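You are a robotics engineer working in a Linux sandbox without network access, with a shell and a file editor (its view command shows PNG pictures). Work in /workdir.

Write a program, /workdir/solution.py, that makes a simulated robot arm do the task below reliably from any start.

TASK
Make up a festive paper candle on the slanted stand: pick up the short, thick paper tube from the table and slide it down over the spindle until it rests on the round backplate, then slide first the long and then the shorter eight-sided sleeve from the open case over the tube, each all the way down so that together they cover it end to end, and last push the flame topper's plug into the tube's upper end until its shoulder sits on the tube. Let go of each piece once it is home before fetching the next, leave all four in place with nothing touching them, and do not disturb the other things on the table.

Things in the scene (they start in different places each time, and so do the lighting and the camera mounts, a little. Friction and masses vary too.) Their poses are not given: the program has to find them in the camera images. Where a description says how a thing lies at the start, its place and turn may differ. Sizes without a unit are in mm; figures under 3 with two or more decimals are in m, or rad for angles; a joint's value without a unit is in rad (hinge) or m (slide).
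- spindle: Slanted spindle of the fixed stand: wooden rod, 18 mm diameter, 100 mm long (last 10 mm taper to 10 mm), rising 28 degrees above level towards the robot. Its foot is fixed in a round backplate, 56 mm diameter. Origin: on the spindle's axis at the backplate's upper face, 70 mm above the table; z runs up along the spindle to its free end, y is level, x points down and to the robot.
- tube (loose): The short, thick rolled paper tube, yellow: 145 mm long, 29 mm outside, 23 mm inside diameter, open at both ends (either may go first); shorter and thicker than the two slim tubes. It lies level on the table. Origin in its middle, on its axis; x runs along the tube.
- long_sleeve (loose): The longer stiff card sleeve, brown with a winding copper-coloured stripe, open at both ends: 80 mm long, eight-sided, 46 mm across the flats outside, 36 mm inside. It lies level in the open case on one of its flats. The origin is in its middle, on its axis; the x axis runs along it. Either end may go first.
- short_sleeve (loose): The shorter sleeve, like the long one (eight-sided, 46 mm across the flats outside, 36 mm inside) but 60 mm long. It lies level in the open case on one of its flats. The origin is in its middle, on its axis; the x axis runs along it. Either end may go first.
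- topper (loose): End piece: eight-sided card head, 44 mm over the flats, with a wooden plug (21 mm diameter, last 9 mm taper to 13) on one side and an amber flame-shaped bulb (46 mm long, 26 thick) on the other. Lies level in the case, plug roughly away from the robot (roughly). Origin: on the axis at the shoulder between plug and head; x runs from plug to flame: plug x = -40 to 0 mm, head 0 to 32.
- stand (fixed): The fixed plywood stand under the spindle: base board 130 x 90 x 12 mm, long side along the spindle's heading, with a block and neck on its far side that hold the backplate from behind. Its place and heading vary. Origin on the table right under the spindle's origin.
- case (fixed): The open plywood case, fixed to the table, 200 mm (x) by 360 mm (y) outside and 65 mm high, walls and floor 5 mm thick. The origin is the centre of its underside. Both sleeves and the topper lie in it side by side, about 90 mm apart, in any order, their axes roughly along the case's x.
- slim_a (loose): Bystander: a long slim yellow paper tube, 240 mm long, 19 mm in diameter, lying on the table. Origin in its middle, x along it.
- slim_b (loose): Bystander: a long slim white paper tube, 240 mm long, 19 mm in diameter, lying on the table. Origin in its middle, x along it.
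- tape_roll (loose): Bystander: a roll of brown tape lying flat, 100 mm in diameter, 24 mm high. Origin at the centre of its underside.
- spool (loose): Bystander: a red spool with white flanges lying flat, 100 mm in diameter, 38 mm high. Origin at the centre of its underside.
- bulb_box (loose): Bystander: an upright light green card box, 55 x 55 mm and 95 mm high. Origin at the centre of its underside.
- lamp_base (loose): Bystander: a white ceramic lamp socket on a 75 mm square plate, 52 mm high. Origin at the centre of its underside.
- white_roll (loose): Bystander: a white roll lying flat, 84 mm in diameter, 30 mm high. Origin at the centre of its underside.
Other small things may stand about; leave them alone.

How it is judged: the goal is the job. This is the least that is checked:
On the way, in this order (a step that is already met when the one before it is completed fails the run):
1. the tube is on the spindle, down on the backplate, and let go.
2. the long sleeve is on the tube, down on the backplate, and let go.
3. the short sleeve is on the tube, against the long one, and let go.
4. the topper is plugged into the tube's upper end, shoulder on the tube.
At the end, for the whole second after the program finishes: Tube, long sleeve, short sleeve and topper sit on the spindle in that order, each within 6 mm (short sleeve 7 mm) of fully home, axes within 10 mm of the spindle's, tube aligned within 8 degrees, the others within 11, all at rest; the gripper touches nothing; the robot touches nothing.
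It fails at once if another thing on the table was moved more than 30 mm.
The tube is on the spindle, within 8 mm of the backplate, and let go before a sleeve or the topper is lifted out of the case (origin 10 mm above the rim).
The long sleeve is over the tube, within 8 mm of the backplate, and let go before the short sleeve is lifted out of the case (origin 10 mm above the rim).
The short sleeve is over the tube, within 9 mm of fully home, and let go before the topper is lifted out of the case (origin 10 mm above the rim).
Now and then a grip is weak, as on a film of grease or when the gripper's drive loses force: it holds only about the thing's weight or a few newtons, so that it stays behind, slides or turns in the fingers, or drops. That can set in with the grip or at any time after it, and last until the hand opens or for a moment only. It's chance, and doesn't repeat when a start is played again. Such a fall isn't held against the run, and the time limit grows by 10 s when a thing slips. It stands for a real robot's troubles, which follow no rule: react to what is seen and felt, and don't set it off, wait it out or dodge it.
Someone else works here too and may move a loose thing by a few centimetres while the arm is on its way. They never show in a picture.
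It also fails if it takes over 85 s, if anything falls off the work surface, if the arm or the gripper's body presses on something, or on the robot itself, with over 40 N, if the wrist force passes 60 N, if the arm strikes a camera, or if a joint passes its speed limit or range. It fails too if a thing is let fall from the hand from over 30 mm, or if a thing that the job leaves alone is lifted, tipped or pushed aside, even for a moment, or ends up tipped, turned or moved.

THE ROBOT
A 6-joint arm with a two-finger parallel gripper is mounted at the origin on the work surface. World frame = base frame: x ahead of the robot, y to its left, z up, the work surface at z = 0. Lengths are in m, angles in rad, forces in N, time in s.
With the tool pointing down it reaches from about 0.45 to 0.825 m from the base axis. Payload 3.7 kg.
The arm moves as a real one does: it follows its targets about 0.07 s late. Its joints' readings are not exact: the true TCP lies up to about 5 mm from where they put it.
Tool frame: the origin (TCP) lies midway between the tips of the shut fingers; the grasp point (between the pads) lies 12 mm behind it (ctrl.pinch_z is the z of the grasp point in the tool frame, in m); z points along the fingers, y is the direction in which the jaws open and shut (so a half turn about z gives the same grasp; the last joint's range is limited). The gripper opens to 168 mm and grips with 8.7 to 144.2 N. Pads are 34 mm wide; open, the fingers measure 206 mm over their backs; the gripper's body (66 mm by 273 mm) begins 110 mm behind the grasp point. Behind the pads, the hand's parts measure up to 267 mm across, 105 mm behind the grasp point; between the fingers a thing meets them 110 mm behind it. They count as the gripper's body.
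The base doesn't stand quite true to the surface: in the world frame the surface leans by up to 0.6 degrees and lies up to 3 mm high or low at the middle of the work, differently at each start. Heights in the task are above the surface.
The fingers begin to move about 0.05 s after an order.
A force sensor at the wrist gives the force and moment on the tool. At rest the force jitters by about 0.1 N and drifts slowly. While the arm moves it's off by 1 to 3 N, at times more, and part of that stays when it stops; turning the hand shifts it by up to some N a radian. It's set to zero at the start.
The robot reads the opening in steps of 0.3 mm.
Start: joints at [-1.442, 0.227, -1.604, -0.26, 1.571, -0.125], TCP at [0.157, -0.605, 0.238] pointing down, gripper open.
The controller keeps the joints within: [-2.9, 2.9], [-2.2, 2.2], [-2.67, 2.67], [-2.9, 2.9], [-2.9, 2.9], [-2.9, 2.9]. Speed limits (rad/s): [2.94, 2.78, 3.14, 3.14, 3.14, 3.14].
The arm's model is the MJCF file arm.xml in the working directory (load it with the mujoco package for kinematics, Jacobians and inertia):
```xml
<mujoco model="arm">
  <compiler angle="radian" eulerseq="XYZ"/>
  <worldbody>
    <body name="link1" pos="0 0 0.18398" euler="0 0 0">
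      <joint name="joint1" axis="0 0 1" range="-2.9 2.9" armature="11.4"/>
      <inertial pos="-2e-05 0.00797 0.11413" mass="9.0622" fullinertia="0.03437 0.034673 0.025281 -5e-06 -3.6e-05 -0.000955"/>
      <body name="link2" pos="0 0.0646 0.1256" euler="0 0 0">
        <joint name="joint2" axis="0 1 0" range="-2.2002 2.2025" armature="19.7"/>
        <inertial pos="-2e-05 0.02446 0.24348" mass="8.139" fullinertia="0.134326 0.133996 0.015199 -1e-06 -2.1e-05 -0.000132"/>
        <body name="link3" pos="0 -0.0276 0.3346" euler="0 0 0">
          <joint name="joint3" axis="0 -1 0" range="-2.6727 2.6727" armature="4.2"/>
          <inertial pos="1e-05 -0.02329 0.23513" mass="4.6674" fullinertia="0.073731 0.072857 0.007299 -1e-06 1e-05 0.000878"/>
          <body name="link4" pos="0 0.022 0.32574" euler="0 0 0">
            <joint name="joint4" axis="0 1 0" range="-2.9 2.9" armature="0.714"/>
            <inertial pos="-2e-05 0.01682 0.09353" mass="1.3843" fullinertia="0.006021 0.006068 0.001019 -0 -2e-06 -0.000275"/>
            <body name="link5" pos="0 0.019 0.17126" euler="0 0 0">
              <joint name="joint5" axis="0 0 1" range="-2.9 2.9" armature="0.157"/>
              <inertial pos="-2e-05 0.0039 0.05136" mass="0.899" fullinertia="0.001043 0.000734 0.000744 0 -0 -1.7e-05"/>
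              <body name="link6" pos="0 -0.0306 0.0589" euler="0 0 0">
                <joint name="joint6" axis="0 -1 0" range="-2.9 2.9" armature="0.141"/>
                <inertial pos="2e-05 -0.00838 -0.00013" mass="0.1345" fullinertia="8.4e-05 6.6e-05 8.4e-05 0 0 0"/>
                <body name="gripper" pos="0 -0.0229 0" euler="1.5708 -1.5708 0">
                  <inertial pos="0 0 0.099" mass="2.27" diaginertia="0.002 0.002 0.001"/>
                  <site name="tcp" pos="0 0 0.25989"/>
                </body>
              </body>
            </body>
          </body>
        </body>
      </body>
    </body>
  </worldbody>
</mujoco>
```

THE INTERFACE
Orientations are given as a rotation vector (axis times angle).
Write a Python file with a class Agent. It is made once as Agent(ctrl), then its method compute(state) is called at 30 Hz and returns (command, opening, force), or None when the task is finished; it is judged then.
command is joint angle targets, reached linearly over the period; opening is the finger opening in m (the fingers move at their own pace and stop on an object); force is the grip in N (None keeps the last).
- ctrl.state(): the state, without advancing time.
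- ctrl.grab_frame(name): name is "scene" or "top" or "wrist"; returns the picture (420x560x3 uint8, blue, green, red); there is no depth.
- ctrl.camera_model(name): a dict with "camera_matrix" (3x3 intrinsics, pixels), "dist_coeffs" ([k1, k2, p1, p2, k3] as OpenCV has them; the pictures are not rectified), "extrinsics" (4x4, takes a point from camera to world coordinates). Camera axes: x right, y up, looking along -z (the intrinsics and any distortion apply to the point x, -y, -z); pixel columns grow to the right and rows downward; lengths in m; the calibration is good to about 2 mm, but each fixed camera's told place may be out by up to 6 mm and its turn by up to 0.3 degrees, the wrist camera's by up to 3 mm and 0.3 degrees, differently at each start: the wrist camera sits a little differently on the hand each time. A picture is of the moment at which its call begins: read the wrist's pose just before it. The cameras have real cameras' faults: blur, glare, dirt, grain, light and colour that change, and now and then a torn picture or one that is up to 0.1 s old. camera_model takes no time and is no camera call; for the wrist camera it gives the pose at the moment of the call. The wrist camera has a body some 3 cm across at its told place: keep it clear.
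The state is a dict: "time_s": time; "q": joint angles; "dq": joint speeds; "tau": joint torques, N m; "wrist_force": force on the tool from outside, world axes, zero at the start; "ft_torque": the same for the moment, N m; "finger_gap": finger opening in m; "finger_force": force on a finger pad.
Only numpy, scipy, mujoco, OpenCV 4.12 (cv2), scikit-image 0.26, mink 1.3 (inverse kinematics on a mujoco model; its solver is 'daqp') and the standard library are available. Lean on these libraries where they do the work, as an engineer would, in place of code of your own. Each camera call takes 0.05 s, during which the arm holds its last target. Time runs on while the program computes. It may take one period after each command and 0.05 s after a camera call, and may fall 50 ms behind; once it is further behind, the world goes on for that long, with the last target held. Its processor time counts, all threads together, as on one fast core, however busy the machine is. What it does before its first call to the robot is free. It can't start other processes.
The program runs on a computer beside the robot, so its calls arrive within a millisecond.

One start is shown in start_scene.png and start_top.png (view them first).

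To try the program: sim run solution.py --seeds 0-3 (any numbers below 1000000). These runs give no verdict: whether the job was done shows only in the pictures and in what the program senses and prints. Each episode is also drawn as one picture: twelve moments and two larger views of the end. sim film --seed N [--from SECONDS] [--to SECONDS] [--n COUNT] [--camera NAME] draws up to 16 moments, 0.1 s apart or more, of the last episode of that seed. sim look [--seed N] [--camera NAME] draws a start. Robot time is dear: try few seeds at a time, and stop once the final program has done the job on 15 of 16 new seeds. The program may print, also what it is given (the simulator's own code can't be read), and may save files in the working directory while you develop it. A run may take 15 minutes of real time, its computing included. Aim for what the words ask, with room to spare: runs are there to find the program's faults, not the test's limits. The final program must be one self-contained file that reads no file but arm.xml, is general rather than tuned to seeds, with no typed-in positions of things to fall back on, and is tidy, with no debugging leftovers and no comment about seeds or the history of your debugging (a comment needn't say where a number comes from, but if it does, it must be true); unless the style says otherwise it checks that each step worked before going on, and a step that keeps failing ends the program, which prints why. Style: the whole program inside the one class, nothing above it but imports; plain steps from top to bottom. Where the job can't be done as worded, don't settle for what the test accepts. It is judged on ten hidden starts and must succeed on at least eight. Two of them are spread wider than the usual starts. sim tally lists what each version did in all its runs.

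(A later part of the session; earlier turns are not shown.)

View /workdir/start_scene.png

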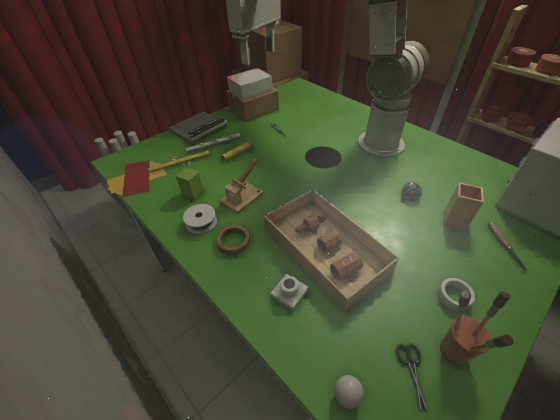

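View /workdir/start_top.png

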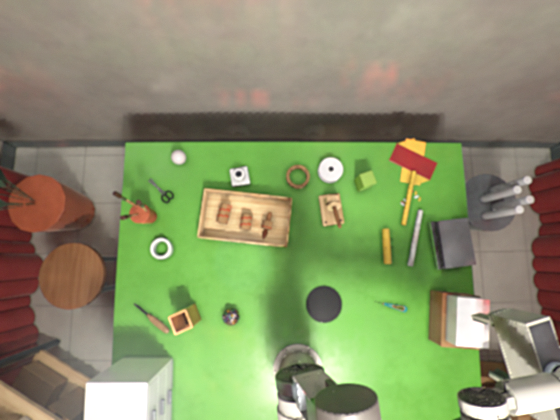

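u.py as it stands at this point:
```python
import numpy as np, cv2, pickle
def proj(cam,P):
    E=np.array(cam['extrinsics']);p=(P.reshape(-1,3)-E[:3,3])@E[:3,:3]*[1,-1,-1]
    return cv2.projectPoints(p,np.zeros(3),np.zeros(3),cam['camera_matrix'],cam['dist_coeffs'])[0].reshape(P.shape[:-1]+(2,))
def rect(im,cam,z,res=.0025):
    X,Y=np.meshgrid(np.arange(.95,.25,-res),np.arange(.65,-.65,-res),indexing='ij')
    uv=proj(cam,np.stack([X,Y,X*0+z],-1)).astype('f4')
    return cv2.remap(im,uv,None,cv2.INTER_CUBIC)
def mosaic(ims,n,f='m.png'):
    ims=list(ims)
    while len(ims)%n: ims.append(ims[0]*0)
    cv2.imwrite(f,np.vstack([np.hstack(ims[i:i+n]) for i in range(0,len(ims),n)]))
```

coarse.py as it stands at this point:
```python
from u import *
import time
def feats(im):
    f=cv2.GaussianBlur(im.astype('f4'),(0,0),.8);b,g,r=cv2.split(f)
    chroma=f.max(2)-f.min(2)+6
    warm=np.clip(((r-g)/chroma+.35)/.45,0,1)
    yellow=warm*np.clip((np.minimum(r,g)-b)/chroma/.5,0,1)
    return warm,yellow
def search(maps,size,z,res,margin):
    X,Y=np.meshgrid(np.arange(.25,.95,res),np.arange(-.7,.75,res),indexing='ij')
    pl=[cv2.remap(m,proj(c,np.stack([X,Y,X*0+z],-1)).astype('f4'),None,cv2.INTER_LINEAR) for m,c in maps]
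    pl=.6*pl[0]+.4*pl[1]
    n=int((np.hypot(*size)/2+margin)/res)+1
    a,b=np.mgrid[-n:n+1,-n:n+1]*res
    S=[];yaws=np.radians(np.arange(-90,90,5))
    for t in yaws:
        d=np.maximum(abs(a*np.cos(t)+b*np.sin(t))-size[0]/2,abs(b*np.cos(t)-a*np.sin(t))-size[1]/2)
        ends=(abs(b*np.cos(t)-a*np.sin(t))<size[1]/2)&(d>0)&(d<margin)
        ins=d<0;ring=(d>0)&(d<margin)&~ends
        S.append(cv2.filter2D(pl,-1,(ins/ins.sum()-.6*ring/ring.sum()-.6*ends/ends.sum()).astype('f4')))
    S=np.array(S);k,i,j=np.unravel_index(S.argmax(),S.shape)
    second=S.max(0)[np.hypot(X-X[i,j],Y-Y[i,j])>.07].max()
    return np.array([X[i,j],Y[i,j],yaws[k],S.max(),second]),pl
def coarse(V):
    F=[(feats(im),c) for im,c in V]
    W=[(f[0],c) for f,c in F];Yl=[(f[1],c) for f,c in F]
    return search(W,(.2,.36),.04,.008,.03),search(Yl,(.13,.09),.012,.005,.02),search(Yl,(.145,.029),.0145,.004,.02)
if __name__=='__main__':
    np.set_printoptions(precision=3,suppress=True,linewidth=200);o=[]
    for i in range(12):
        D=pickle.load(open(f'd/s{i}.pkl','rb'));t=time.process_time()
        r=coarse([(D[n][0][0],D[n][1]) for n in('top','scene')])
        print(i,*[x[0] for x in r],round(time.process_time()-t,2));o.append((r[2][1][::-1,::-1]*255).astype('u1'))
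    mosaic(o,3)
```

```bash
cd /workdir; cat > solution.py <<'E'
from types import SimpleNamespace

import cv2
import mink
import mujoco
import numpy as np
from scipy.optimize import least_squares
from scipy.spatial.transform import Rotation, Slerp
from skimage.feature import peak_local_max


class Agent:
    """Builds the paper candle.

    The steps are generators that yield one command per control period. Poses are 4x4 matrices.
    The pieces and the spindle have frames like the tool's: x along the axis in the direction of
    sliding on, y level, z downward. A piece's origin is where it is gripped.
    """

    PERIOD = 1 / 30
    SLANT = np.radians(28)
    TRAVEL_HEIGHT = 0.19
    GRIP = 40.0
    TRIES = 4

    def __init__(self, ctrl):
        cv2.setNumThreads(1)
        self.ctrl = ctrl
        self.arm = mink.Configuration(mujoco.MjModel.from_xml_path("arm.xml"))
        self.tcp_task = mink.FrameTask("tcp", "site", position_cost=1.0, orientation_cost=0.3)
        self.limits = [mink.ConfigurationLimit(self.arm.model, min_distance_from_limits=0.03)]

        # Each shape is a list of convex solids, each solid an array of its corners.
        self.shapes = {
            "tube": [self.lathe([(-0.0725, 0.029), (0.0725, 0.029)])],
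            "long sleeve": [self.lathe([(-0.04, 0.046), (0.04, 0.046)], 8)],
            "short sleeve": [self.lathe([(-0.03, 0.046), (0.03, 0.046)], 8)],
            "topper": [self.lathe([(-0.016, 0.044), (0.016, 0.044)], 8),
                       self.lathe([(0.016, 0.021), (0.047, 0.021), (0.056, 0.013)]),
                       self.lathe([(-0.016, 0.014), (-0.031, 0.026), (-0.046, 0.019), (-0.062, 0.004)])],
            "spindle": [self.lathe([(0, 0.018), (-0.09, 0.018), (-0.1, 0.01)])],
            "stand": [self.box(0.13, 0.09, 0.012)],
            "case": [self.box(0.2, 0.36, 0.065)],
        }
        # front: x of the leading end. mouth: x on the spindle where that end first meets the candle.
        # home: x of the origin on the spindle. sag: how far the piece rests below the spindle's axis.
        self.pieces = [
            SimpleNamespace(name="tube", width=0.029, front=0.0725, mouth=-0.1, home=-0.0725, sag=0.0025),
            SimpleNamespace(name="long sleeve", width=0.046, front=0.04, mouth=-0.145, home=-0.04, sag=0.006),
            SimpleNamespace(name="short sleeve", width=0.046, front=0.03, mouth=-0.145, home=-0.11, sag=0.006),
            SimpleNamespace(name="topper", width=0.044, front=0.056, mouth=-0.145, home=-0.161, sag=0.005),
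        ]
        self.camera_fix = np.eye(4)
        self.last_seen = {}
        self.case = self.spindle = None

        self.state = ctrl.state()
        self.joints = np.array(self.state["q"])
        self.target = self.tool()
        self.opening = self.state["finger_gap"]
        self.steps = self.build_candle()

    def compute(self, state):
        self.state = state
        try:
            return next(self.steps, None)
        except RuntimeError as reason:
            print(f"Stopped: {reason}.")
            return None

    # ---- The job ----

    def build_candle(self):
        views = [self.picture("top"), self.picture("scene")]
        self.case = self.search("case", views)[0]
        self.last_seen["tube"] = self.search("tube", views)[0]
        yield from self.measure_spindle(self.search("stand", views))
        for piece in self.pieces:
            for _ in range(self.TRIES):
                trouble = yield from self.fit_piece(piece)
                if not trouble:
                    break
                print(f"{self.state['time_s']:.1f} s: the {piece.name} {trouble}.")
            else:
                raise RuntimeError(f"after {self.TRIES} tries the {piece.name} {trouble}")
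            print(f"{self.state['time_s']:.1f} s: the {piece.name} is home.")

    def measure_spindle(self, guesses):
        """Find the stand, calibrate the camera on the fingers, then view the spindle from both sides."""
        self.opening = 0.1
        for guess in guesses:
            yield from self.travel(self.above(guess @ self.pose([-0.05, 0, 0]), self.TRAVEL_HEIGHT))
            views = [(yield from self.look())]
            stand = self.detect("stand", views[0])
            if stand is None:
                continue
            spindle = stand @ self.pose([-0.01, 0, -0.064], [0, -self.SLANT, 0])
            spindle, support = self.match(self.shapes["spindle"], spindle, views, [8, 3, 1, 0, 0, 2], reach=12)
            if support < 0.5:
                continue
            for roll in (-0.5, 0.5):
                yield from self.move(spindle @ self.pose(turn=[roll, 0, 0]) @ self.pose([-0.105, 0, -0.06]))
                views.append((yield from self.look()))
            self.calibrate_camera(views)
            self.spindle, support = self.match(self.shapes["spindle"], spindle, views[1:], [8, 8, 8, 0, 0.5, 3], reach=10)
            if support > 0.6:
                return
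        raise RuntimeError("the spindle was not found")

    def fit_piece(self, piece):
        """Make one try at a piece. Returns what went wrong, or None once it is home and let go."""
        lying = yield from self.find(piece)
        if lying is None:
            return "was not found"
        held = yield from self.pick_up(piece, lying)
        if held is None:
            return "was not picked up"
        trouble = yield from self.slide_on(piece, held)
        if trouble:
            yield from self.put_back(piece)
            return trouble
        return (yield from self.let_go(piece))

    def find(self, piece):
        """Look from above where the piece is expected. Returns its pose or None."""
        self.opening = piece.width + 0.03
        guess = self.last_seen.get(piece.name, self.case)
        yield from self.travel(self.above(guess @ self.pose([-0.04, 0, 0]), 0.17))
        return self.detect(piece.name, (yield from self.look()))

    def pick_up(self, piece, lying):
        """Grip and lift the piece. Returns its pose in the hand or None."""
        shape = self.shapes[piece.name]
        self.opening = piece.width + 0.012
        for _ in range(self.TRIES):
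            yield from self.move(self.above(lying, 0.11 if piece.name == "tube" else 0.08))
            seen = self.detect(piece.name, (yield from self.look()), near=lying)
            if seen is None:
                return None
            moved, lying = np.linalg.norm((seen - lying)[:2, 3]), seen
            if moved < 0.008:
                break
        self.last_seen[piece.name] = lying
        floor = lying[2, 3] - piece.width / 2
        yield from self.move(self.above(lying, floor + piece.width + 0.015), guard=12)
        yield from self.push(self.above(lying, floor + 0.012), 0.07, 10)
        yield from self.push(self.above(lying, floor - 0.015), 0.025, 5)
        touched = self.tool()[2, 3]
        self.note("floor", floor, touched)
        if touched > floor + 0.012:
            return None
        yield from self.move(self.above(lying, touched + 0.002))
        self.opening = 0.0
        yield from self.wait(0.4)
        lying[2, 3] = touched + piece.width / 2
        held = self.pose((np.linalg.inv(self.tool()) @ lying)[:3, 3] * [1, 0, 1])
        self.note("gap", self.state["finger_gap"], self.state["finger_force"] / 1000, held[:3, 3])
        self.in_hand(piece, held, self.picture("wrist"))
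        yield from self.move(self.above(lying, 0.1))
        return held if self.holding(piece) else None

    def slide_on(self, piece, held):
        """Line the piece up with the candle and push it home. Returns what went wrong, or None."""
        on_tube = piece.name != "tube"
        axis = self.spindle @ self.pose([0, 0, self.pieces[0].sag * on_tube])
        entry = piece.mouth - piece.front

        def hand_at(x, z=0.0):
            return axis @ self.pose([x, 0, z]) @ np.linalg.inv(held)

        yield from self.travel(hand_at(entry - 0.012, -0.05))
        yield from self.move(hand_at(entry - 0.012))
        view = yield from self.look()
        seen = self.in_hand(piece, held, view)
        if seen is None:
            return "slipped in the hand"
        name, x = ("tube", self.pieces[0].home) if on_tube else ("spindle", 0)
        self.match(self.shapes[name], axis @ self.pose([x, 0, 0]), [view], [3, 3, 0, 0, 0, 1])
        if (yield from self.push(hand_at(entry + 0.015), 0.03, 8)):
            yield from self.move(hand_at(entry - 0.012))
            return "did not go on"
        yield from self.push(hand_at(piece.home - 0.01), 0.07, 12)
        felt = yield from self.push(hand_at(piece.home + 0.01), 0.02, 7)
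        self.note("home", felt, (np.linalg.inv(axis) @ self.tool() @ held)[:3, 3] - [piece.home, 0, 0])
        return None

    def let_go(self, piece):
        """Open the hand, back away and check that the piece is home. Returns what is wrong, or None."""
        yield from self.move(self.tool())
        self.opening = piece.width + 0.04
        yield from self.wait(0.3)
        yield from self.move(self.target @ self.pose([0, 0, -0.07]))
        home = self.spindle @ self.pose([piece.home, 0, piece.sag])
        self.match(self.shapes[piece.name], home, [(yield from self.look())], [5, 2, 2, 10, 1, 1])
        return None

    def put_back(self, piece):
        if self.holding(piece):
            lying = self.last_seen[piece.name]
            yield from self.travel(self.above(lying, 0.17))
            yield from self.move(self.above(lying, 0.08))
            yield from self.push(self.above(lying, -0.01), 0.05, 6)
            self.opening = piece.width + 0.012
            yield from self.wait(0.3)

    def holding(self, piece):
        return abs(self.state["finger_gap"] - piece.width) < 0.005

    def in_hand(self, piece, held, view):
        if not self.holding(piece):
            return None
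        seen, support = self.match(self.shapes[piece.name], view.tool @ held, [view], [5, 2, 5, 0, 5, 1])
        return np.linalg.inv(view.tool) @ seen if support > 0.4 else None

    def note(self, *a):
        pass

    # ---- Moving ----

    def tool(self):
        """The tool's pose by the joint readings."""
        self.arm.update(np.array(self.state["q"]))
        return self.arm.get_transform_frame_to_world("tcp", "site").as_matrix()

    def solve(self, pose):
        """Joint angles for a tool pose."""
        self.arm.update(self.joints)
        self.tcp_task.set_target(mink.SE3.from_matrix(pose))
        for _ in range(50):
            step = mink.solve_ik(self.arm, [self.tcp_task], 1.0, "daqp", damping=1e-6, limits=self.limits)
            self.arm.integrate_inplace(step, 0.3 / max(0.3, abs(step).max()))
            if abs(step).max() < 1e-3:
                break
        if np.linalg.norm(self.tcp_task.compute_error(self.arm)) > 0.005:
            raise RuntimeError(f"the point {pose[:3, 3].round(2)} is out of reach")
        return self.arm.q

    def command(self, pose):
        self.target, self.joints = pose, self.solve(pose)
        return self.joints, self.opening, self.GRIP

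    def wait(self, seconds):
        for _ in range(round(seconds / self.PERIOD)):
            yield self.command(self.target)

    def follow(self, goal, shares, guard):
        """Go straight to the goal, one share of the way per period. True if stopped by `guard` newtons."""
        start, force = self.target, np.array(self.state["wrist_force"])
        way = (goal - start)[:3, 3]
        ahead = way / max(np.linalg.norm(way), 1e-9)
        turns = Slerp([0, 1], Rotation.from_matrix([start[:3, :3], goal[:3, :3]]))(np.clip(shares, 0, 1))
        for share, turn in zip(shares, turns.as_rotvec()):
            yield self.command(self.pose(start[:3, 3] + share * way, turn))
            if (force - self.state["wrist_force"]) @ ahead > guard:
                return True
        return False

    def move(self, goal, guard=np.inf):
        """A smooth move from rest to rest."""
        distance = np.linalg.norm((goal - self.target)[:3, 3])
        swing = abs(self.solve(goal) - self.joints).max()
        seconds = max(0.15, 1.8 * np.sqrt(distance), np.sqrt(swing), swing)
        t = np.linspace(0, 1, round(seconds / self.PERIOD) + 1)[1:]
        return (yield from self.follow(goal, t ** 3 * (10 - 15 * t + 6 * t ** 2), guard))

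    def push(self, goal, speed, guard):
        """A slow, even move that ends on contact."""
        periods = int(np.linalg.norm((goal - self.target)[:3, 3]) / speed / self.PERIOD) + 1
        return (yield from self.follow(goal, np.arange(1, periods + 1) / periods, guard))

    def travel(self, goal):
        """Rise clear of everything, then go to the goal."""
        rise = self.TRAVEL_HEIGHT - self.target[2, 3]
        if rise > 0.01:
            yield from self.move(self.pose([0, 0, rise]) @ self.target)
        yield from self.move(goal)

    # ---- Seeing ----

    def look(self):
        yield from self.wait(0.25)
        return self.picture("wrist")

    def picture(self, name):
        """A picture with its camera's model and a mask of what the hand hides in it."""
        self.state = self.ctrl.state()
        model = self.ctrl.camera_model(name)
        image = cv2.GaussianBlur(self.ctrl.grab_frame(name).astype(np.float32), (0, 0), 0.8)
        view = SimpleNamespace(image=image, model=model, camera=np.array(model["extrinsics"]), tool=self.tool(),
                               gap=self.state["finger_gap"], hidden=np.zeros(image.shape[:2], np.uint8))
        if name == "wrist":
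            view.camera = view.tool @ self.camera_fix @ np.linalg.inv(view.tool) @ view.camera
            hand = self.fingers(view.gap) + [self.box(0.068, 0.2, 0.02) + [0, 0.015, -0.131]]
            hand += [self.box(0.04, 0.07, 0.02) + [0, side * (view.gap / 2 + 0.045), -0.105] for side in (-1, 1)]
            view.hidden = cv2.dilate(self.silhouette(hand, view.tool, view), np.ones((7, 7), np.uint8))
        return view

    def calibrate_camera(self, views):
        """Correct the wrist camera's place on the hand by where the fingers show in its pictures."""
        told = np.linalg.inv(views[0].tool) @ views[0].camera
        knuckles = np.zeros_like(views[0].hidden)
        knuckles[int(self.project(np.array([[0.017, 0, -0.08]]), views[0].tool, views[0])[0, 1]):] = 1
        own = [SimpleNamespace(image=v.image, model=v.model, camera=told, hidden=knuckles) for v in views]
        seen, support = self.match(self.fingers(views[-1].gap), np.eye(4), own, [3, 3, 3, 0, 0, 0.3], reach=9)
        if support < 0.4:
            raise RuntimeError("the fingers do not show in the wrist camera")
        self.camera_fix = np.linalg.inv(seen) @ self.camera_fix
        for view in views:
            view.camera = view.tool @ np.linalg.inv(seen) @ told

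    def detect(self, name, view, near=None):
        """The pose of a thing that lies in the picture, or None."""
        fits = [self.match(self.shapes[name], guess, [view], [8, 8, 2, 0, 0, 8])
                for guess in self.search(name, [view], near)]
        pose, support = max(fits, key=lambda fit: fit[1], default=(None, 0))
        return pose if support > 0.5 else None

    def search(self, name, views, near=None):
        """The likeliest poses of a thing, by matching its plan to a colour map of the table."""
        corners = np.vstack(self.shapes[name])
        height = corners[:, 2].max()
        cell = max(0.003, corners[:, 1].max() / 20, 0.002 * len(views))
        low, high = ([0.2, -0.7], [0.9, 0.7]) if near is None else (near[:2, 3] - 0.14, near[:2, 3] + 0.14)
        grid = np.stack(np.meshgrid(*map(np.arange, low, high, [cell] * 2), [height], indexing="ij"), -1)[:, :, 0]
        colour = np.mean([self.colour_map(name, view, grid) for view in views], axis=0)

        margin = round(0.015 / cell)
        half = int(np.linalg.norm(corners[:, :2], axis=1).max() / cell) + margin + 2
        plan = np.zeros((2 * half + 1,) * 2, np.float32)
        for solid in self.shapes[name]:
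            hull = cv2.convexHull(np.int32(16 * (solid[:, 1::-1] / cell + half - 0.5 * np.sign(solid[:, 1::-1]))))
            cv2.fillConvexPoly(plan, hull, 1, shift=4)
        ends = cv2.dilate(plan, np.ones((2 * margin + 1, 1))) - plan
        sides = cv2.dilate(plan, np.ones((1, 2 * margin + 1))) - plan
        kernel = plan / plan.sum() - 0.5 * ends / ends.sum() - 0.5 * sides / sides.sum()
        yaws = np.arange(-180, 180, 8) if name == "topper" else np.arange(-90, 90, 6)
        scores = np.array([cv2.filter2D(colour, -1, cv2.warpAffine(
            kernel, cv2.getRotationMatrix2D((half, half), float(yaw), 1), kernel.shape)) for yaw in yaws])

        guesses = []
        for i, j in peak_local_max(scores.max(0), round(0.03 / cell), 0.15, num_peaks=3):
            guess = self.level(grid[i, j], np.radians(yaws[scores[:, i, j].argmax()]))
            guess[2, 3] += 0.005 * self.in_case(guess)
            guesses.append(guess)
            self.note("guess", name, grid[i, j], yaws[scores[:, i, j].argmax()] / 1000, scores[:, i, j].max())
        return guesses

    def in_case(self, pose):
        return self.case is not None and all(abs((np.linalg.inv(self.case) @ pose)[:2, 3]) < [0.1, 0.18])

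    def colour_map(self, name, view, grid):
        """How well each grid point has the thing's colour, from 0 to 1."""
        pixels = self.project(grid.reshape(-1, 3), np.eye(4), view).reshape(*grid.shape[:2], 2)
        shown = self.sample(1 - view.hidden, pixels) > 0
        image = self.sample(view.image, pixels)
        if name in ("tube", "stand", "case"):
            blue, green, red = cv2.split(image)
            not_green = np.clip(((red - green) / (np.ptp(image, axis=2) + 6) + 0.35) / 0.4, 0, 1)
            not_grey = np.clip(((red - blue) / (red + 10) - 0.08) / 0.15, 0, 1)
            colour = not_green * not_grey
        else:
            blue, green, red = cv2.split(np.log(image + 8))
            redness = np.uint8(np.clip(128 + 150 * (red - green - 0.6 * (green - blue)), 0, 255))
            if shown.any():
                redness[~shown] = np.percentile(redness[shown], 70)
            colour = np.clip((np.float32(redness) - cv2.medianBlur(redness, 51) - 3) / 10, 0, 1)
        return np.where(shown, colour, np.float32(0.3))

    def match(self, shape, guess, views, doubt, reach=7):
        """Fit a shape's outline to the edges in the views, up to `reach` pixels from the guess.

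        `doubt` is how far the guess may be out along its axes (mm) and about them (degrees).
        Returns the pose and the share of the visible outline that lies on an edge.
        """
        basis = np.diag(np.r_[np.array(doubt[:3]) / 1000, np.radians(doubt[3:])])[np.nonzero(doubt)]

        def moved(x):
            return guess @ self.pose(*np.split(x @ basis, 2))

        def misses(x):
            pose = moved(x)
            return np.concatenate([((self.project(points, pose, view) - edges) * normals).sum(1)
                                   for view, (points, normals, edges, _) in zip(views, found)])

        x = np.zeros(len(basis))
        for window in (reach, 0.7 * reach, 3.5, 3):
            found = [self.edges(shape, moved(x), view, window) for view in views]
            if any(f is None for f in found):
                return guess, 0.0
            weights = np.concatenate([f[3] for f in found])
            x = least_squares(lambda x: np.r_[weights * misses(x), x], x, loss="cauchy",
                              f_scale=window / 4, max_nfev=6).x
        return moved(x), float(np.mean(weights * (abs(misses(x)) < 1.2)))

    def edges(self, shape, pose, view, window):
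        """Points of the visible outline, their normals, the edge across each and how clear it is."""
        points, normals = [], []
        for solid in shape:
            pixels = self.project(solid, pose, view)
            ring = cv2.convexHull(np.float32(pixels), returnPoints=False).ravel()
            ring = np.r_[ring, ring[0]]
            sides = np.diff(pixels[ring], axis=0)
            lengths = np.linalg.norm(sides, axis=1)
            marks = np.r_[0, np.cumsum(lengths)]
            along = np.arange(1, marks[-1], 3)
            side = np.searchsorted(marks, along) - 1
            points.append(np.column_stack([np.interp(along, marks, column) for column in solid[ring].T]))
            normals.append(sides[side, ::-1] * [1, -1] / lengths[side, None])
        points, normals = np.vstack(points), np.vstack(normals)
        pixels = self.project(points, pose, view)
        free = 1 - (view.hidden | self.silhouette(shape, pose, view))
        keep = self.sample(free, (pixels + 2.5 * normals)[None])[0] > 0
        if keep.sum() < 10:
            return None
        points, normals, pixels = points[keep], normals[keep], pixels[keep]

        offsets = np.arange(-round(4 * window), round(4 * window) + 1) / 4
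        across = pixels[:, None] + offsets[:, None] * normals[:, None]
        tangents = normals[:, None, ::-1] * [1, -1]
        inner, outer = (np.mean([self.sample(view.image, across + step * normals[:, None] + t * tangents)
                                 for t in (-1.2, 0, 1.2)], axis=0) + 10 for step in (-0.8, 0.8))
        # A change of hue counts for more than one of brightness, which may be a shadow.
        brightness = np.linalg.norm(inner + outer, axis=2)
        hue_change = np.linalg.norm(np.cross(outer - inner, inner + outer), axis=2) / brightness
        strength = np.hypot(hue_change, 0.2 * np.linalg.norm(outer - inner, axis=2)) / brightness.mean(1)[:, None]
        peaks = np.zeros_like(strength)
        peaks[:, 1:-1] = strength[:, 1:-1] * (strength[:, 1:-1] >= np.maximum(strength[:, :-2], strength[:, 2:]))
        peaks *= np.exp(-0.5 * (offsets / window) ** 2)
        return points, normals, pixels + offsets[peaks.argmax(1), None] * normals, np.clip(peaks.max(1) / 0.008, 0, 1)

    def silhouette(self, shape, pose, view):
        mask = np.zeros_like(view.hidden)
        for solid in shape:
            cv2.fillConvexPoly(mask, cv2.convexHull(np.int32(16 * self.project(solid, pose, view))), 1, shift=4)
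        return mask

    @staticmethod
    def project(points, pose, view):
        """Pixels of points given in the frame `pose`."""
        to_camera = np.linalg.inv(view.camera) @ pose
        rays = (points @ to_camera[:3, :3].T + to_camera[:3, 3]) * [1, -1, -1]
        rays = np.clip(rays / np.maximum(rays[:, 2:], 1e-3), [-1.5, -1.5, 1], 1.5)
        return cv2.projectPoints(rays, np.zeros(3), np.zeros(3), np.array(view.model["camera_matrix"]),
                                 np.array(view.model["dist_coeffs"]))[0][:, 0]

    @staticmethod
    def sample(image, pixels):
        return cv2.remap(image, np.float32(pixels), None, cv2.INTER_CUBIC)

    # ---- Geometry ----

    @staticmethod
    def pose(place=(0, 0, 0), turn=(0, 0, 0)):
        pose = np.eye(4)
        pose[:3, :3], pose[:3, 3] = cv2.Rodrigues(np.array(turn, float))[0], place
        return pose

    def level(self, place, yaw):
        """A pose with z straight down."""
        return self.pose(place, [0, 0, yaw]) @ np.diag([1, -1, -1, 1])

    def above(self, pose, height):
        return self.level([*pose[:2, 3], height], np.arctan2(pose[1, 0], pose[0, 0]))

    @staticmethod
    def lathe(profile, sides=32):
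        """A solid around the x axis from (x, width across the flats) pairs."""
        angles = (np.arange(sides) + 0.5) * 2 * np.pi / sides
        ring = np.c_[np.cos(angles), np.sin(angles)] / (2 * np.cos(np.pi / sides))
        return np.vstack([np.c_[np.full(sides, x), width * ring] for x, width in profile])

    @staticmethod
    def box(*size):
        return (np.array(list(np.ndindex(2, 2, 2))) - 0.5) * size

    @staticmethod
    def fingers(gap):
        """Both fingers in the tool frame."""
        section = [(0, 0), (0.0185, 0), (0.0205, -0.095), (0, -0.06), (0.009, -0.095)]
        return [np.array([[x, side * (gap / 2 + y), z] for x in (-0.016, 0.017) for y, z in section])
                for side in (-1, 1)]
E
cat > devtail.py <<'E'

import pickle as _pk, time as _tm
np.set_printoptions(precision=1,suppress=True,linewidth=200)
_Base=Agent
class _Ctl:
    def __init__(s,c): s.c=c
    def __getattr__(s,k): return getattr(s.c,k)
    def grab_frame(s,n):
        s.raw=s.c.grab_frame(n);return s.raw
class Agent(_Base):
    def __init__(s,c):
        s.L=dict(views=[],fits=[],ticks=[],notes=[]);super().__init__(_Ctl(c))
    def note(s,*a):
        s.L['notes'].append('%5.1f '%s.state['time_s']+' '.join(str(x if isinstance(x,(str,bool,type(None))) else np.round(np.array(x)*1000,1)) for x in a))
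    def picture(s,n):
        v=super().picture(n);v.id=len(s.L['views']);s.L['views'].append(dict(name=n,raw=s.ctrl.raw,model=v.model,camera=v.camera,tool=v.tool,state=s.state));return v
    def match(s,shape,guess,views,doubt,*a,**k):
        p,q=super().match(shape,guess,views,doubt,*a,**k);D=np.linalg.inv(guess)@p
        nm=next((n for n in s.shapes if s.shapes[n] is shape),'?');ids=[getattr(v,'id',len(s.L['views'])-len(views)+i) for i,v in enumerate(views)]
        s.note(f' fit {nm} v{ids} sup {q:.2f}',D[:3,3],np.degrees(cv2.Rodrigues(D[:3,:3])[0].ravel())/1000,'at',p[:3,3])
        s.L['fits'].append((nm,shape,guess,p,q,ids,[v.camera for v in views],doubt));return p,q
    def compute(s,st):
        try: r=super().compute(st)
        except Exception:
            import traceback;print(traceback.format_exc());r=None
        s.L['ticks'].append((st,s.target,s.joints))
        if r is None or (st['time_s']>83 and len(s.L['ticks'])%90==0):
            f='d/r_%d.pkl'%(abs(s.L['views'][0]['camera'][0][3])*1e7%1e5);_pk.dump(s.L,open(f,'wb'));print('LOG',f)
        return r
E
cat > show.py <<'E'
import sys,pickle,numpy as np,cv2
from types import SimpleNamespace as NS
from solution import Agent as A
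from u import mosaic
def draw(L,ids=None,k=1,n=4,f='m.png',crop=(0,560,0,360)):
    o=[]
    for i,v in enumerate(L['views']):
        if (ids and i not in ids) or (not ids and v['name']!='wrist'):continue
        im=cv2.resize(v['raw'],None,fx=k,fy=k,interpolation=cv2.INTER_CUBIC)
        for nm,shape,g,p,q,vs,cams,_ in L['fits']:
            if i in vs:
                for s in shape:
                    uv=(A.project(s,p,NS(camera=cams[vs.index(i)],model=v['model']))+.5)*k-.5
                    cv2.polylines(im,[cv2.convexHull(np.int32(uv*16))],True,(255,0,0) if q>.5 else (0,0,255),1,cv2.LINE_AA,4)
                cv2.putText(im,'%s %.2f'%(nm[:2],q),tuple(np.int32(uv.max(0)).tolist()),0,.4,(255,255,255))
        c=[int(x*k) for x in crop];im=im[c[2]:c[3],c[0]:c[1]].copy()
        cv2.putText(im,'v%d %.1fs'%(i,v['state']['time_s']),(5,15),0,.5,(0,255,255));o.append(im)
    mosaic(o,n,f)
if __name__=='__main__':
    L=pickle.load(open(f'd/r{sys.argv[1]}.pkl','rb'));ids=[int(x) for x in sys.argv[2:]]
    if ids: draw(L,ids,1.5,2)
    else: draw(L,None,.7,5,crop=(50,500,0,360))
E
cat > off.py <<'E'
import pickle,numpy as np,time
from show import draw
exec(open('solution.py').read()+open('devtail.py').read())
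class C:
    st=dict(q=np.array([-1.442,.227,-1.604,-.26,1.571,-.125]),finger_gap=.168,time_s=0)
    def state(s): return s.st
    def camera_model(s,n): return s.cam
    def grab_frame(s,n): return s.im
def mk(a,n,im,cam,T=None,gap=.168):
    c=a.ctrl.c;c.im,c.cam=im,cam;c.st=dict(c.st,finger_gap=gap)
    if T is not None:a.tool=lambda:T
    return a.picture(n)
E
cat > t1.py <<'E'
from off import *
for i in range(4):
    a=Agent(C());D=pickle.load(open(f'd/s{i}.pkl','rb'));V=[mk(a,n,D[n][0][0],D[n][1]) for n in('top','scene')]
    t=time.process_time();a.case=a.search('case',V)[0];a.search('stand',V);a.search('tube',V);print(time.process_time()-t)
    W=[mk(a,'wrist',*l[1:]) for l in pickle.load(open(f'd/w{i}.pkl','rb'))]
    a.calibrate_camera(W[2:5]);st=a.detect('stand',W[4])
    sp=st@a.pose([-.01,0,-.064],[0,-a.SLANT,0]);sp,_=a.match(a.shapes['spindle'],sp,[W[4]],[8,3,1,0,0,2],reach=12)
    sp,_=a.match(a.shapes['spindle'],sp,W[2:4],[8,8,8,0,.5,3],reach=10);a.note('rel',(np.linalg.inv(st)@sp)[:3,3])
    t=time.process_time();a.detect('tube',W[0])
    for n in('long sleeve','short sleeve','topper'):p=a.detect(n,W[6])
    print(time.process_time()-t)
    a.detect('topper',W[7],p)
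    print('\n'.join(a.L['notes']));
    if i==3:draw(a.L,[4,6,8,9],1.5,2)
E
python t1.py
```

View /workdir/m.png

```text
0.596470769
1.77884426
  0.0 guess case [506.  380.   32.5] 12.0 523.9
  0.0 guess case [ 848.  -502.    32.5] -84.0 506.9
  0.0 guess case [461.  308.   32.5] -78.0 445.9
  0.0 guess stand [ 648. -120.    6.] -18.0 711.6
  0.0 guess stand [ 240. -584.    6.] -12.0 498.0
  0.0 guess stand [ 812. -560.    6.] -24.0 468.2
  0.0 guess tube [ 472.  -332.    14.5] -18.0 668.8
  0.0 guess tube [656.  -88.   14.5] -18.0 619.7
  0.0 guess tube [ 524.  -420.    14.5] 12.0 582.2
  0.0  fit ? v[8, 9, 10] sup 0.80 [-0.7  0.2 -3.3] [ 0.   0.  -0.4] at [-0.7  0.2 -3.3]
  0.0 guess stand [ 644. -124.    6.] -18.0 848.2
  0.0 guess stand [ 467. -343.    6.] 18.0 290.5
  0.0 guess stand [767.  65.   6.] 0.0 198.1
  0.0  fit stand v[6] sup 0.96 [ 0.4 -3.1  3. ] [ 0.   0.  -1.1] at [ 645.3 -121.2    3. ]
  0.0  fit stand v[6] sup 0.32 [-1.2  1.4  0.1] [0.  0.  0.6] at [ 466.3 -344.6    5.9]
  0.0  fit stand v[6] sup 0.54 [ 2.2 -2.6 -0.1] [0.  0.  1.9] at [769.2  67.6   6.1]
  0.0  fit spindle v[6] sup 0.97 [11.6  0.5 13.3] [-0.  0.  0.] at [ 639.4 -119.9   49.8]
  0.0  fit spindle v[4, 5] sup 0.57 [ 6.3 -0.8 15.6] [-0.  -0.2 -0.1] at [ 638.  -118.6   33. ]
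  0.0 rel [ -7.7  -0.3 -30. ]
  0.0 guess tube [ 464.  -334.    14.5] -18.0 843.7
  0.0 guess tube [ 524.  -421.    14.5] 12.0 533.6
  0.0 guess tube [ 629.  -157.    14.5] -24.0 468.4
  0.0  fit tube v[2] sup 1.00 [ 2.1 -0.4  0.1] [ 0.   0.  -2.1] at [ 466.2 -334.2   14.4]
  0.0  fit tube v[2] sup 0.67 [0.3 5.3 9.4] [0. 0. 0.] at [ 525.4 -426.1    5.1]
  0.0  fit tube v[2] sup 0.50 [-1.9 -7.4  0.4] [ 0.   0.  -0.9] at [ 630.3 -149.5   14.1]
  0.0 guess long sleeve [503. 398.  23.] 0.0 678.4
  0.0 guess long sleeve [581. 236.  23.] 12.0 650.3
  0.0 guess long sleeve [611. 644.  23.] -12.0 569.3
  0.0  fit long sleeve v[8] sup 0.73 [-0.8 -2.5 -6.8] [ 0.  0. -4.] at [502.2 400.5  34.8]
  0.0  fit long sleeve v[8] sup 0.50 [-0.9  1.2 -0.4] [ 0.   0.  -1.1] at [580.4 234.7  28.4]
  0.0  fit long sleeve v[8] sup 0.51 [ 1.4 -2.2 -0. ] [ 0.   0.  -3.2] at [612.8 645.9  23. ]
  0.0 guess short sleeve [602. 650.  23.] 0.0 645.6
  0.0 guess short sleeve [503. 398.  23.] 12.0 639.5
  0.0 guess short sleeve [527. 584.  23.] -78.0 603.0
  0.0  fit short sleeve v[8] sup 0.55 [4.4 2.  0. ] [0.  0.  4.4] at [606.4 648.   23. ]
  0.0  fit short sleeve v[8] sup 1.00 [-1.2 -2.7 -3.5] [0.  0.  7.8] at [501.2 400.4  31.5]
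  0.0  fit short sleeve v[8] sup 0.55 [-21.5   2.8  40.9] [0.  0.  3.1] at [519.8 604.5 -17.9]
  0.0 guess topper [488. 308.  22.] 12.0 494.3
  0.0 guess topper [608. 644.  22.] -36.0 447.1
  0.0 guess topper [575. 224.  22.] 12.0 446.4
  0.0  fit topper v[8] sup 0.87 [ 3.  -2.6  0.2] [0.  0.  2.3] at [490.4 311.2  26.8]
  0.0  fit topper v[8] sup 0.58 [-0.  -1.8 -0.9] [0.  0.  0.4] at [609.  645.4  22.9]
  0.0  fit topper v[8] sup 0.55 [-1.8  9.8 19.7] [ 0.   0.  -4.5] at [575.3 214.1   7.3]
  0.0 guess topper [494.4 399.2  22. ] 28.0 467.6
  0.0 guess topper [515.4 306.2  22. ] -148.0 409.4
  0.0 guess topper [590.4 234.2  22. ] -140.0 246.8
  0.0  fit topper v[9] sup 0.39 [-5.7 -1.7 17. ] [ 0.   0.  -0.4] at [488.5 398.   10. ]
  0.0  fit topper v[9] sup 0.39 [-3.   0.5 -1.7] [0.  0.  0.9] at [517.7 308.2  28.7]
  0.0  fit topper v[9] sup 0.47 [-1.3  0.5 -5.1] [ 0.   0.  -2.8] at [591.  235.4  32.1]
0.5601130550000004
1.7495361440000003
  0.0 guess case [461.  281.   32.5] 12.0 543.0
  0.0 guess case [ 866.  -493.    32.5] -90.0 496.0
  0.0 guess case [479.  380.   32.5] -78.0 427.7
  0.0 guess stand [604.  -4.   6.] 12.0 735.3
  0.0 guess stand [ 244. -576.    6.] -12.0 486.1
  0.0 guess stand [ 816. -548.    6.] -24.0 451.5
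  0.0 guess tube [ 416.  -208.    14.5] 18.0 679.1
  0.0 guess tube [604.   28.   14.5] 12.0 596.8
  0.0 guess tube [ 480.  -360.    14.5] -6.0 560.0
  0.0  fit ? v[8, 9, 10] sup 0.81 [-0.4 -2.4 -3.1] [ 0.   0.  -0.2] at [-0.4 -2.4 -3.1]
  0.0 guess stand [602. -13.   6.] 18.0 839.6
  0.0 guess stand [527. 167.   6.] -78.0 546.5
  0.0  fit stand v[6] sup 0.96 [ 1.2 -1.6  4. ] [0.  0.  2.8] at [602.6 -11.1   2. ]
  0.0  fit stand v[6] sup 0.75 [-10.3   1.2  15.1] [0.  0.  3.2] at [523.7 176.8  -4.1]
  0.0  fit spindle v[6] sup 0.83 [ 5.7  0.4 11. ] [-0. -0.  0.] at [593.  -14.2  53.6]
  0.0  fit spindle v[4, 5] sup 0.57 [ 6.5 -0.9 17.8] [ 0.  -0.1  0.1] at [590.2 -14.   34.9]
  0.0 rel [-12.8  -0.4 -32.9]
  0.0 guess tube [ 413.  -211.    14.5] 18.0 844.2
  0.0 guess tube [ 497.  -370.    14.5] -6.0 497.4
  0.0 guess tube [ 569.  -382.    14.5] -6.0 481.4
  0.0  fit tube v[2] sup 1.00 [ 1.7  0.9 -0.5] [0.  0.  1.1] at [ 414.9 -211.4   15. ]
  0.0  fit tube v[2] sup 0.51 [13.3 37.3 77.6] [ 0.   0.  -0.8] at [ 506.3 -408.5  -63.1]
  0.0  fit tube v[2] sup 0.54 [ 2.   9.2 15.3] [ 0.   0.  -0.6] at [ 570.  -391.4   -0.8]
  0.0 guess long sleeve [470. 182.  23.] 6.0 680.4
  0.0 guess long sleeve [452. 374.  23.] 12.0 657.5
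  0.0 guess long sleeve [512. 455.  23.] -60.0 631.3
  0.0  fit long sleeve v[8] sup 0.95 [ 3.6 -3.5  3.3] [ 0.   0.  -4.6] at [473.2 185.9  24.7]
  0.0  fit long sleeve v[8] sup 0.82 [-2.2 -6.2 34.5] [0.  0.  3.2] at [448.6 379.6  -6.5]
  0.0  fit long sleeve v[8] sup 0.42 [-4.7 -0.2 13.3] [0. 0. 1.] at [509.8 459.1  14.7]
  0.0 guess short sleeve [506. 464.  23.] -66.0 650.8
  0.0 guess short sleeve [455. 179.  23.] 6.0 618.7
  0.0 guess short sleeve [569. 119.  23.] 72.0 608.4
  0.0  fit short sleeve v[8] sup 0.44 [-4.5  1.7  5.5] [0.  0.  2.4] at [502.6 467.5  22.5]
  0.0  fit short sleeve v[8] sup 0.66 [-0.3 -5.2 -6.8] [ 0.   0.  -4.8] at [454.1 184.2  34.8]
  0.0  fit short sleeve v[8] sup 0.42 [-0.5 -2.3 -0.3] [ 0.   0.  -0.1] at [566.7 119.2  23.3]
  0.0 guess topper [428. 278.  22.] 4.0 656.3
  0.0 guess topper [500. 467.  22.] -44.0 513.9
  0.0 guess topper [566. 116.  22.] -148.0 488.2
  0.0  fit topper v[8] sup 0.88 [3.9 0.2 6.4] [ 0.   0.  -0.3] at [431.9 278.1  20.6]
  0.0  fit topper v[8] sup 0.45 [1.4 0.7 0.3] [ 0.   0.  -0.8] at [500.5 465.6  26.7]
  0.0  fit topper v[8] sup 0.61 [0.4 1.5 0.6] [ 0.   0.  -0.3] at [564.9 117.1  21.4]
  0.0 guess topper [432.9 279.1  22. ] 4.0 669.8
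  0.0 guess topper [468.9 180.1  22. ] 36.0 468.7
  0.0 guess topper [459.9 366.1  22. ] 156.0 448.9
  0.0  fit topper v[9] sup 0.88 [-0.6  0.8  5.9] [ 0.   0.  -0.2] at [432.3 278.3  21.1]
  0.0  fit topper v[9] sup 0.44 [-2.5 -0.1  6.6] [ 0.   0.  -1.2] at [466.8 178.7  20.4]
  0.0  fit topper v[9] sup 0.50 [-2.5 -1.2  0.7] [ 0.   0.  -1.6] at [461.7 364.   26.3]
0.51629317
1.8307380480000006
  0.0 guess case [470.  182.   32.5] -6.0 529.0
  0.0 guess case [515.  263.   32.5] 84.0 454.8
  0.0 guess case [ 848.  -502.    32.5] -90.0 443.9
  0.0 guess stand [648. -68.   6.] -18.0 703.1
  0.0 guess stand [ 280. -108.    6.] 36.0 415.5
  0.0 guess stand [ 804. -504.    6.] 78.0 410.5
  0.0 guess tube [ 468.  -328.    14.5] -12.0 607.1
  0.0 guess tube [656.  -36.   14.5] -18.0 542.6
  0.0 guess tube [600.  -60.   14.5] 78.0 490.6
  0.0  fit ? v[8, 9, 10] sup 0.80 [-1.4  0.5 -2.1] [0.  0.  0.1] at [-1.4  0.5 -2.1]
  0.0 guess stand [641. -73.   6.] -12.0 861.8
  0.0 guess stand [506.  56.   6.] 84.0 665.7
  0.0  fit stand v[6] sup 0.96 [-1.2 -1.8  6. ] [0. 0. 2.] at [640.2 -71.    0. ]
  0.0  fit stand v[6] sup 0.91 [ -2.6   2.  -10.9] [ 0.  0. -1.] at [507.7  53.2  21.9]
  0.0  fit spindle v[6] sup 0.95 [10.8  0.4 12.4] [ 0.  -0.   0.1] at [634.  -69.9  48. ]
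  0.0  fit spindle v[4, 5] sup 0.56 [ 7.6 -0.7 17.7] [ 0.  -0.6 -0.2] at [632.6 -68.8  28.8]
  0.0 rel [ -7.9  -0.3 -28.8]
  0.0 guess tube [ 473.  -337.    14.5] -18.0 872.1
  0.0 guess tube [ 545.  -400.    14.5] -6.0 576.5
  0.0 guess tube [ 266.  -601.    14.5] 48.0 269.7
  0.0  fit tube v[2] sup 1.00 [1.4 0.3 6.4] [ 0.   0.  -1.5] at [ 474.3 -337.7    8.1]
  0.0  fit tube v[2] sup 0.58 [ 1.9 -4.8 -2. ] [ 0.   0.  -0.9] at [ 547.4 -395.4   16.5]
  0.0  fit tube v[2] sup 0.29 [ 0.7  4.3 -0. ] [ 0.   0.  -4.2] at [ 269.7 -603.3   14.5]
  0.0 guess long sleeve [512. -19.  23.] 30.0 621.6
  0.0 guess long sleeve [455. 173.  23.] -12.0 578.6
  0.0 guess long sleeve [554. 338.  23.] -60.0 542.5
  0.0  fit long sleeve v[8] sup 0.29 [-0.7 -1.3 -0.3] [ 0.   0.  -1.6] at [510.7 -18.2  23.3]
  0.0  fit long sleeve v[8] sup 0.99 [-0.2 -2.1  3.9] [0.  0.  1.1] at [455.2 175.1  24.1]
  0.0  fit long sleeve v[8] sup 0.25 [0.5 2.2 0.1] [0.  0.  0.4] at [552.4 336.5  27.9]
  0.0 guess short sleeve [512. -19.  23.] 18.0 630.2
  0.0 guess short sleeve [548. 338.  23.] -90.0 594.9
  0.0 guess short sleeve [491. 260.  23.] 0.0 563.0
  0.0  fit short sleeve v[8] sup 0.32 [-2.   1.2 -0. ] [ 0.   0.  -0.5] at [510.5 -20.8  23. ]
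  0.0  fit short sleeve v[8] sup 0.50 [4.8 0.8 1.1] [0.  0.  4.4] at [547.2 333.2  26.9]
  0.0  fit short sleeve v[8] sup 0.93 [ 1.  -3.9  5.5] [0.  0.  2.3] at [492.  263.9  22.5]
  0.0 guess topper [422.  89.  22.] -12.0 687.9
  0.0 guess topper [554. 347.  22.] -84.0 502.7
  0.0 guess topper [518. -16.  22.] 60.0 496.4
  0.0  fit topper v[8] sup 0.82 [ 1.3  1.5 11.3] [0.  0.  0.6] at [423.   87.3  15.7]
  0.0  fit topper v[8] sup 0.29 [1.1 1.1 0.6] [ 0.  0. -1.] at [553.1 345.7  26.4]
  0.0  fit topper v[8] sup 0.30 [-0.9 -0.8 -0.4] [0.  0.  3.4] at [516.8 -16.4  22.4]
  0.0 guess topper [433.   82.3  22. ] -4.0 424.2
  0.0 guess topper [448.  178.3  22. ] 140.0 411.0
  0.0  fit topper v[9] sup 0.66 [-11.    1.5  19.1] [0.  0.  3.6] at [421.9  81.6   7.9]
  0.0  fit topper v[9] sup 0.37 [12.5 -7.7 32.2] [ 0.   0.  -2.9] at [433.5 180.4  -5.2]
0.5174732179999992
1.953314208
  0.0 guess case [461.  362.   32.5] 0.0 517.4
  0.0 guess case [ 866.  -502.    32.5] 84.0 477.7
  0.0 guess case [497.  452.   32.5] -90.0 459.4
  0.0 guess stand [ 504. -108.    6.] 0.0 748.3
  0.0 guess stand [ 248. -576.    6.] -6.0 460.8
  0.0 guess stand [ 816. -564.    6.] -24.0 460.4
  0.0 guess tube [ 656.  -264.    14.5] 36.0 709.1
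  0.0 guess tube [508.  -76.   14.5] 6.0 555.2
  0.0 guess tube [ 808.  -560.    14.5] -36.0 488.9
  0.0  fit ? v[8, 9, 10] sup 0.80 [ 1.1 -0.4 -2.9] [ 0.   0.  -0.3] at [ 1.1 -0.4 -2.9]
  0.0 guess stand [ 497. -106.    6.] 0.0 869.4
  0.0  fit stand v[6] sup 0.96 [ 0.4 -0.3  7.7] [ 0.   0.  -2.7] at [ 497.4 -105.7   -1.7]
  0.0  fit spindle v[6] sup 0.84 [10.6  0.2  6.7] [-0.  -0.  -0.1] at [ 493.6 -106.    51.4]
  0.0  fit spindle v[4, 5] sup 0.77 [  1.6   1.3 -18.3] [-0.   2.1  0.6] at [ 503.6 -106.9   66.8]
  0.0 rel [  6.2   1.5 -68.5]
  0.0 guess tube [ 641.  -238.    14.5] 36.0 856.3
  0.0 guess tube [ 506.  -112.    14.5] -24.0 520.3
  0.0 guess tube [ 830.  -463.    14.5] 48.0 490.4
  0.0  fit tube v[2] sup 1.00 [0.5 0.  1.3] [ 0.   0.  -1.9] at [ 641.4 -237.7   13.2]
  0.0  fit tube v[2] sup 0.55 [-6.  -0.7 -0.1] [ 0.   0.  -0.1] at [ 500.8 -108.9   14.6]
  0.0  fit tube v[2] sup 0.33 [-2.4  1.7  0.3] [ 0.   0.  -1.3] at [ 829.7 -465.9   14.2]
  0.0 guess long sleeve [545. 209.  23.] -90.0 592.0
  0.0 guess long sleeve [545. 536.  23.] -54.0 551.3
  0.0 guess long sleeve [470. 272.  23.] 0.0 403.9
  0.0  fit long sleeve v[8] sup 0.46 [-2.5  2.2  0.4] [ 0.   0.  -1.7] at [542.8 211.5  27.6]
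  0.0  fit long sleeve v[8] sup 0.27 [ 0.8 -0.8  0.8] [ 0.   0.  -3.4] at [546.1 535.9  27.2]
  0.0  fit long sleeve v[8] sup 0.85 [-2.4  4.9 21.3] [ 0.   0.  -1.3] at [467.6 267.1   6.7]
  0.0 guess short sleeve [545. 200.  23.] -90.0 638.5
  0.0 guess short sleeve [536. 539.  23.] -90.0 589.8
  0.0 guess short sleeve [473. 458.  23.] -66.0 490.5
  0.0  fit short sleeve v[8] sup 0.50 [-3.3  2.1 -0.8] [ 0.   0.  -1.8] at [542.9 203.3  28.8]
  0.0  fit short sleeve v[8] sup 0.58 [-3.1  2.7  7. ] [ 0.   0.  -1.7] at [533.3 542.1  21. ]
  0.0  fit short sleeve v[8] sup 0.44 [ 0.8 -0.   5.7] [  0.    0.  -13.7] at [473.4 457.3  22.3]
  0.0 guess topper [440. 365.  22.] -4.0 606.6
  0.0 guess topper [539. 548.  22.] -76.0 526.0
  0.0 guess topper [545. 188.  22.] -156.0 499.3
  0.0  fit topper v[8] sup 0.81 [ 2.3 -1.3  8.7] [ 0.   0.  -0.6] at [442.3 366.2  18.3]
  0.0  fit topper v[8] sup 0.44 [-7.1 -0.7 21.8] [0.  0.  1.8] at [538.  555.    0.2]
  0.0  fit topper v[8] sup 0.37 [  7.8 -16.7  45.1] [ 0.   0.  -0.9] at [544.7 169.6 -18.1]
  0.0 guess topper [440.3 367.2  22. ] -4.0 522.6
  0.0 guess topper [470.3 466.2  22. ] 148.0 343.9
  0.0 guess topper [470.3 268.2  22. ] 140.0 313.8
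  0.0  fit topper v[9] sup 0.85 [2.1 0.  8.8] [ 0.   0.  -0.7] at [442.4 367.   18.2]
  0.0  fit topper v[9] sup 0.32 [-1.6  2.4  1.4] [0.  0.  1.7] at [472.9 467.3  25.6]
  0.0  fit topper v[9] sup 0.31 [ 0.8 -0.7 -0.7] [ 0.   0.  -1.2] at [469.3 268.1  27.7]
<string>:362: RuntimeWarning: invalid value encountered in log
<string>:363: RuntimeWarning: invalid value encountered in cast
```

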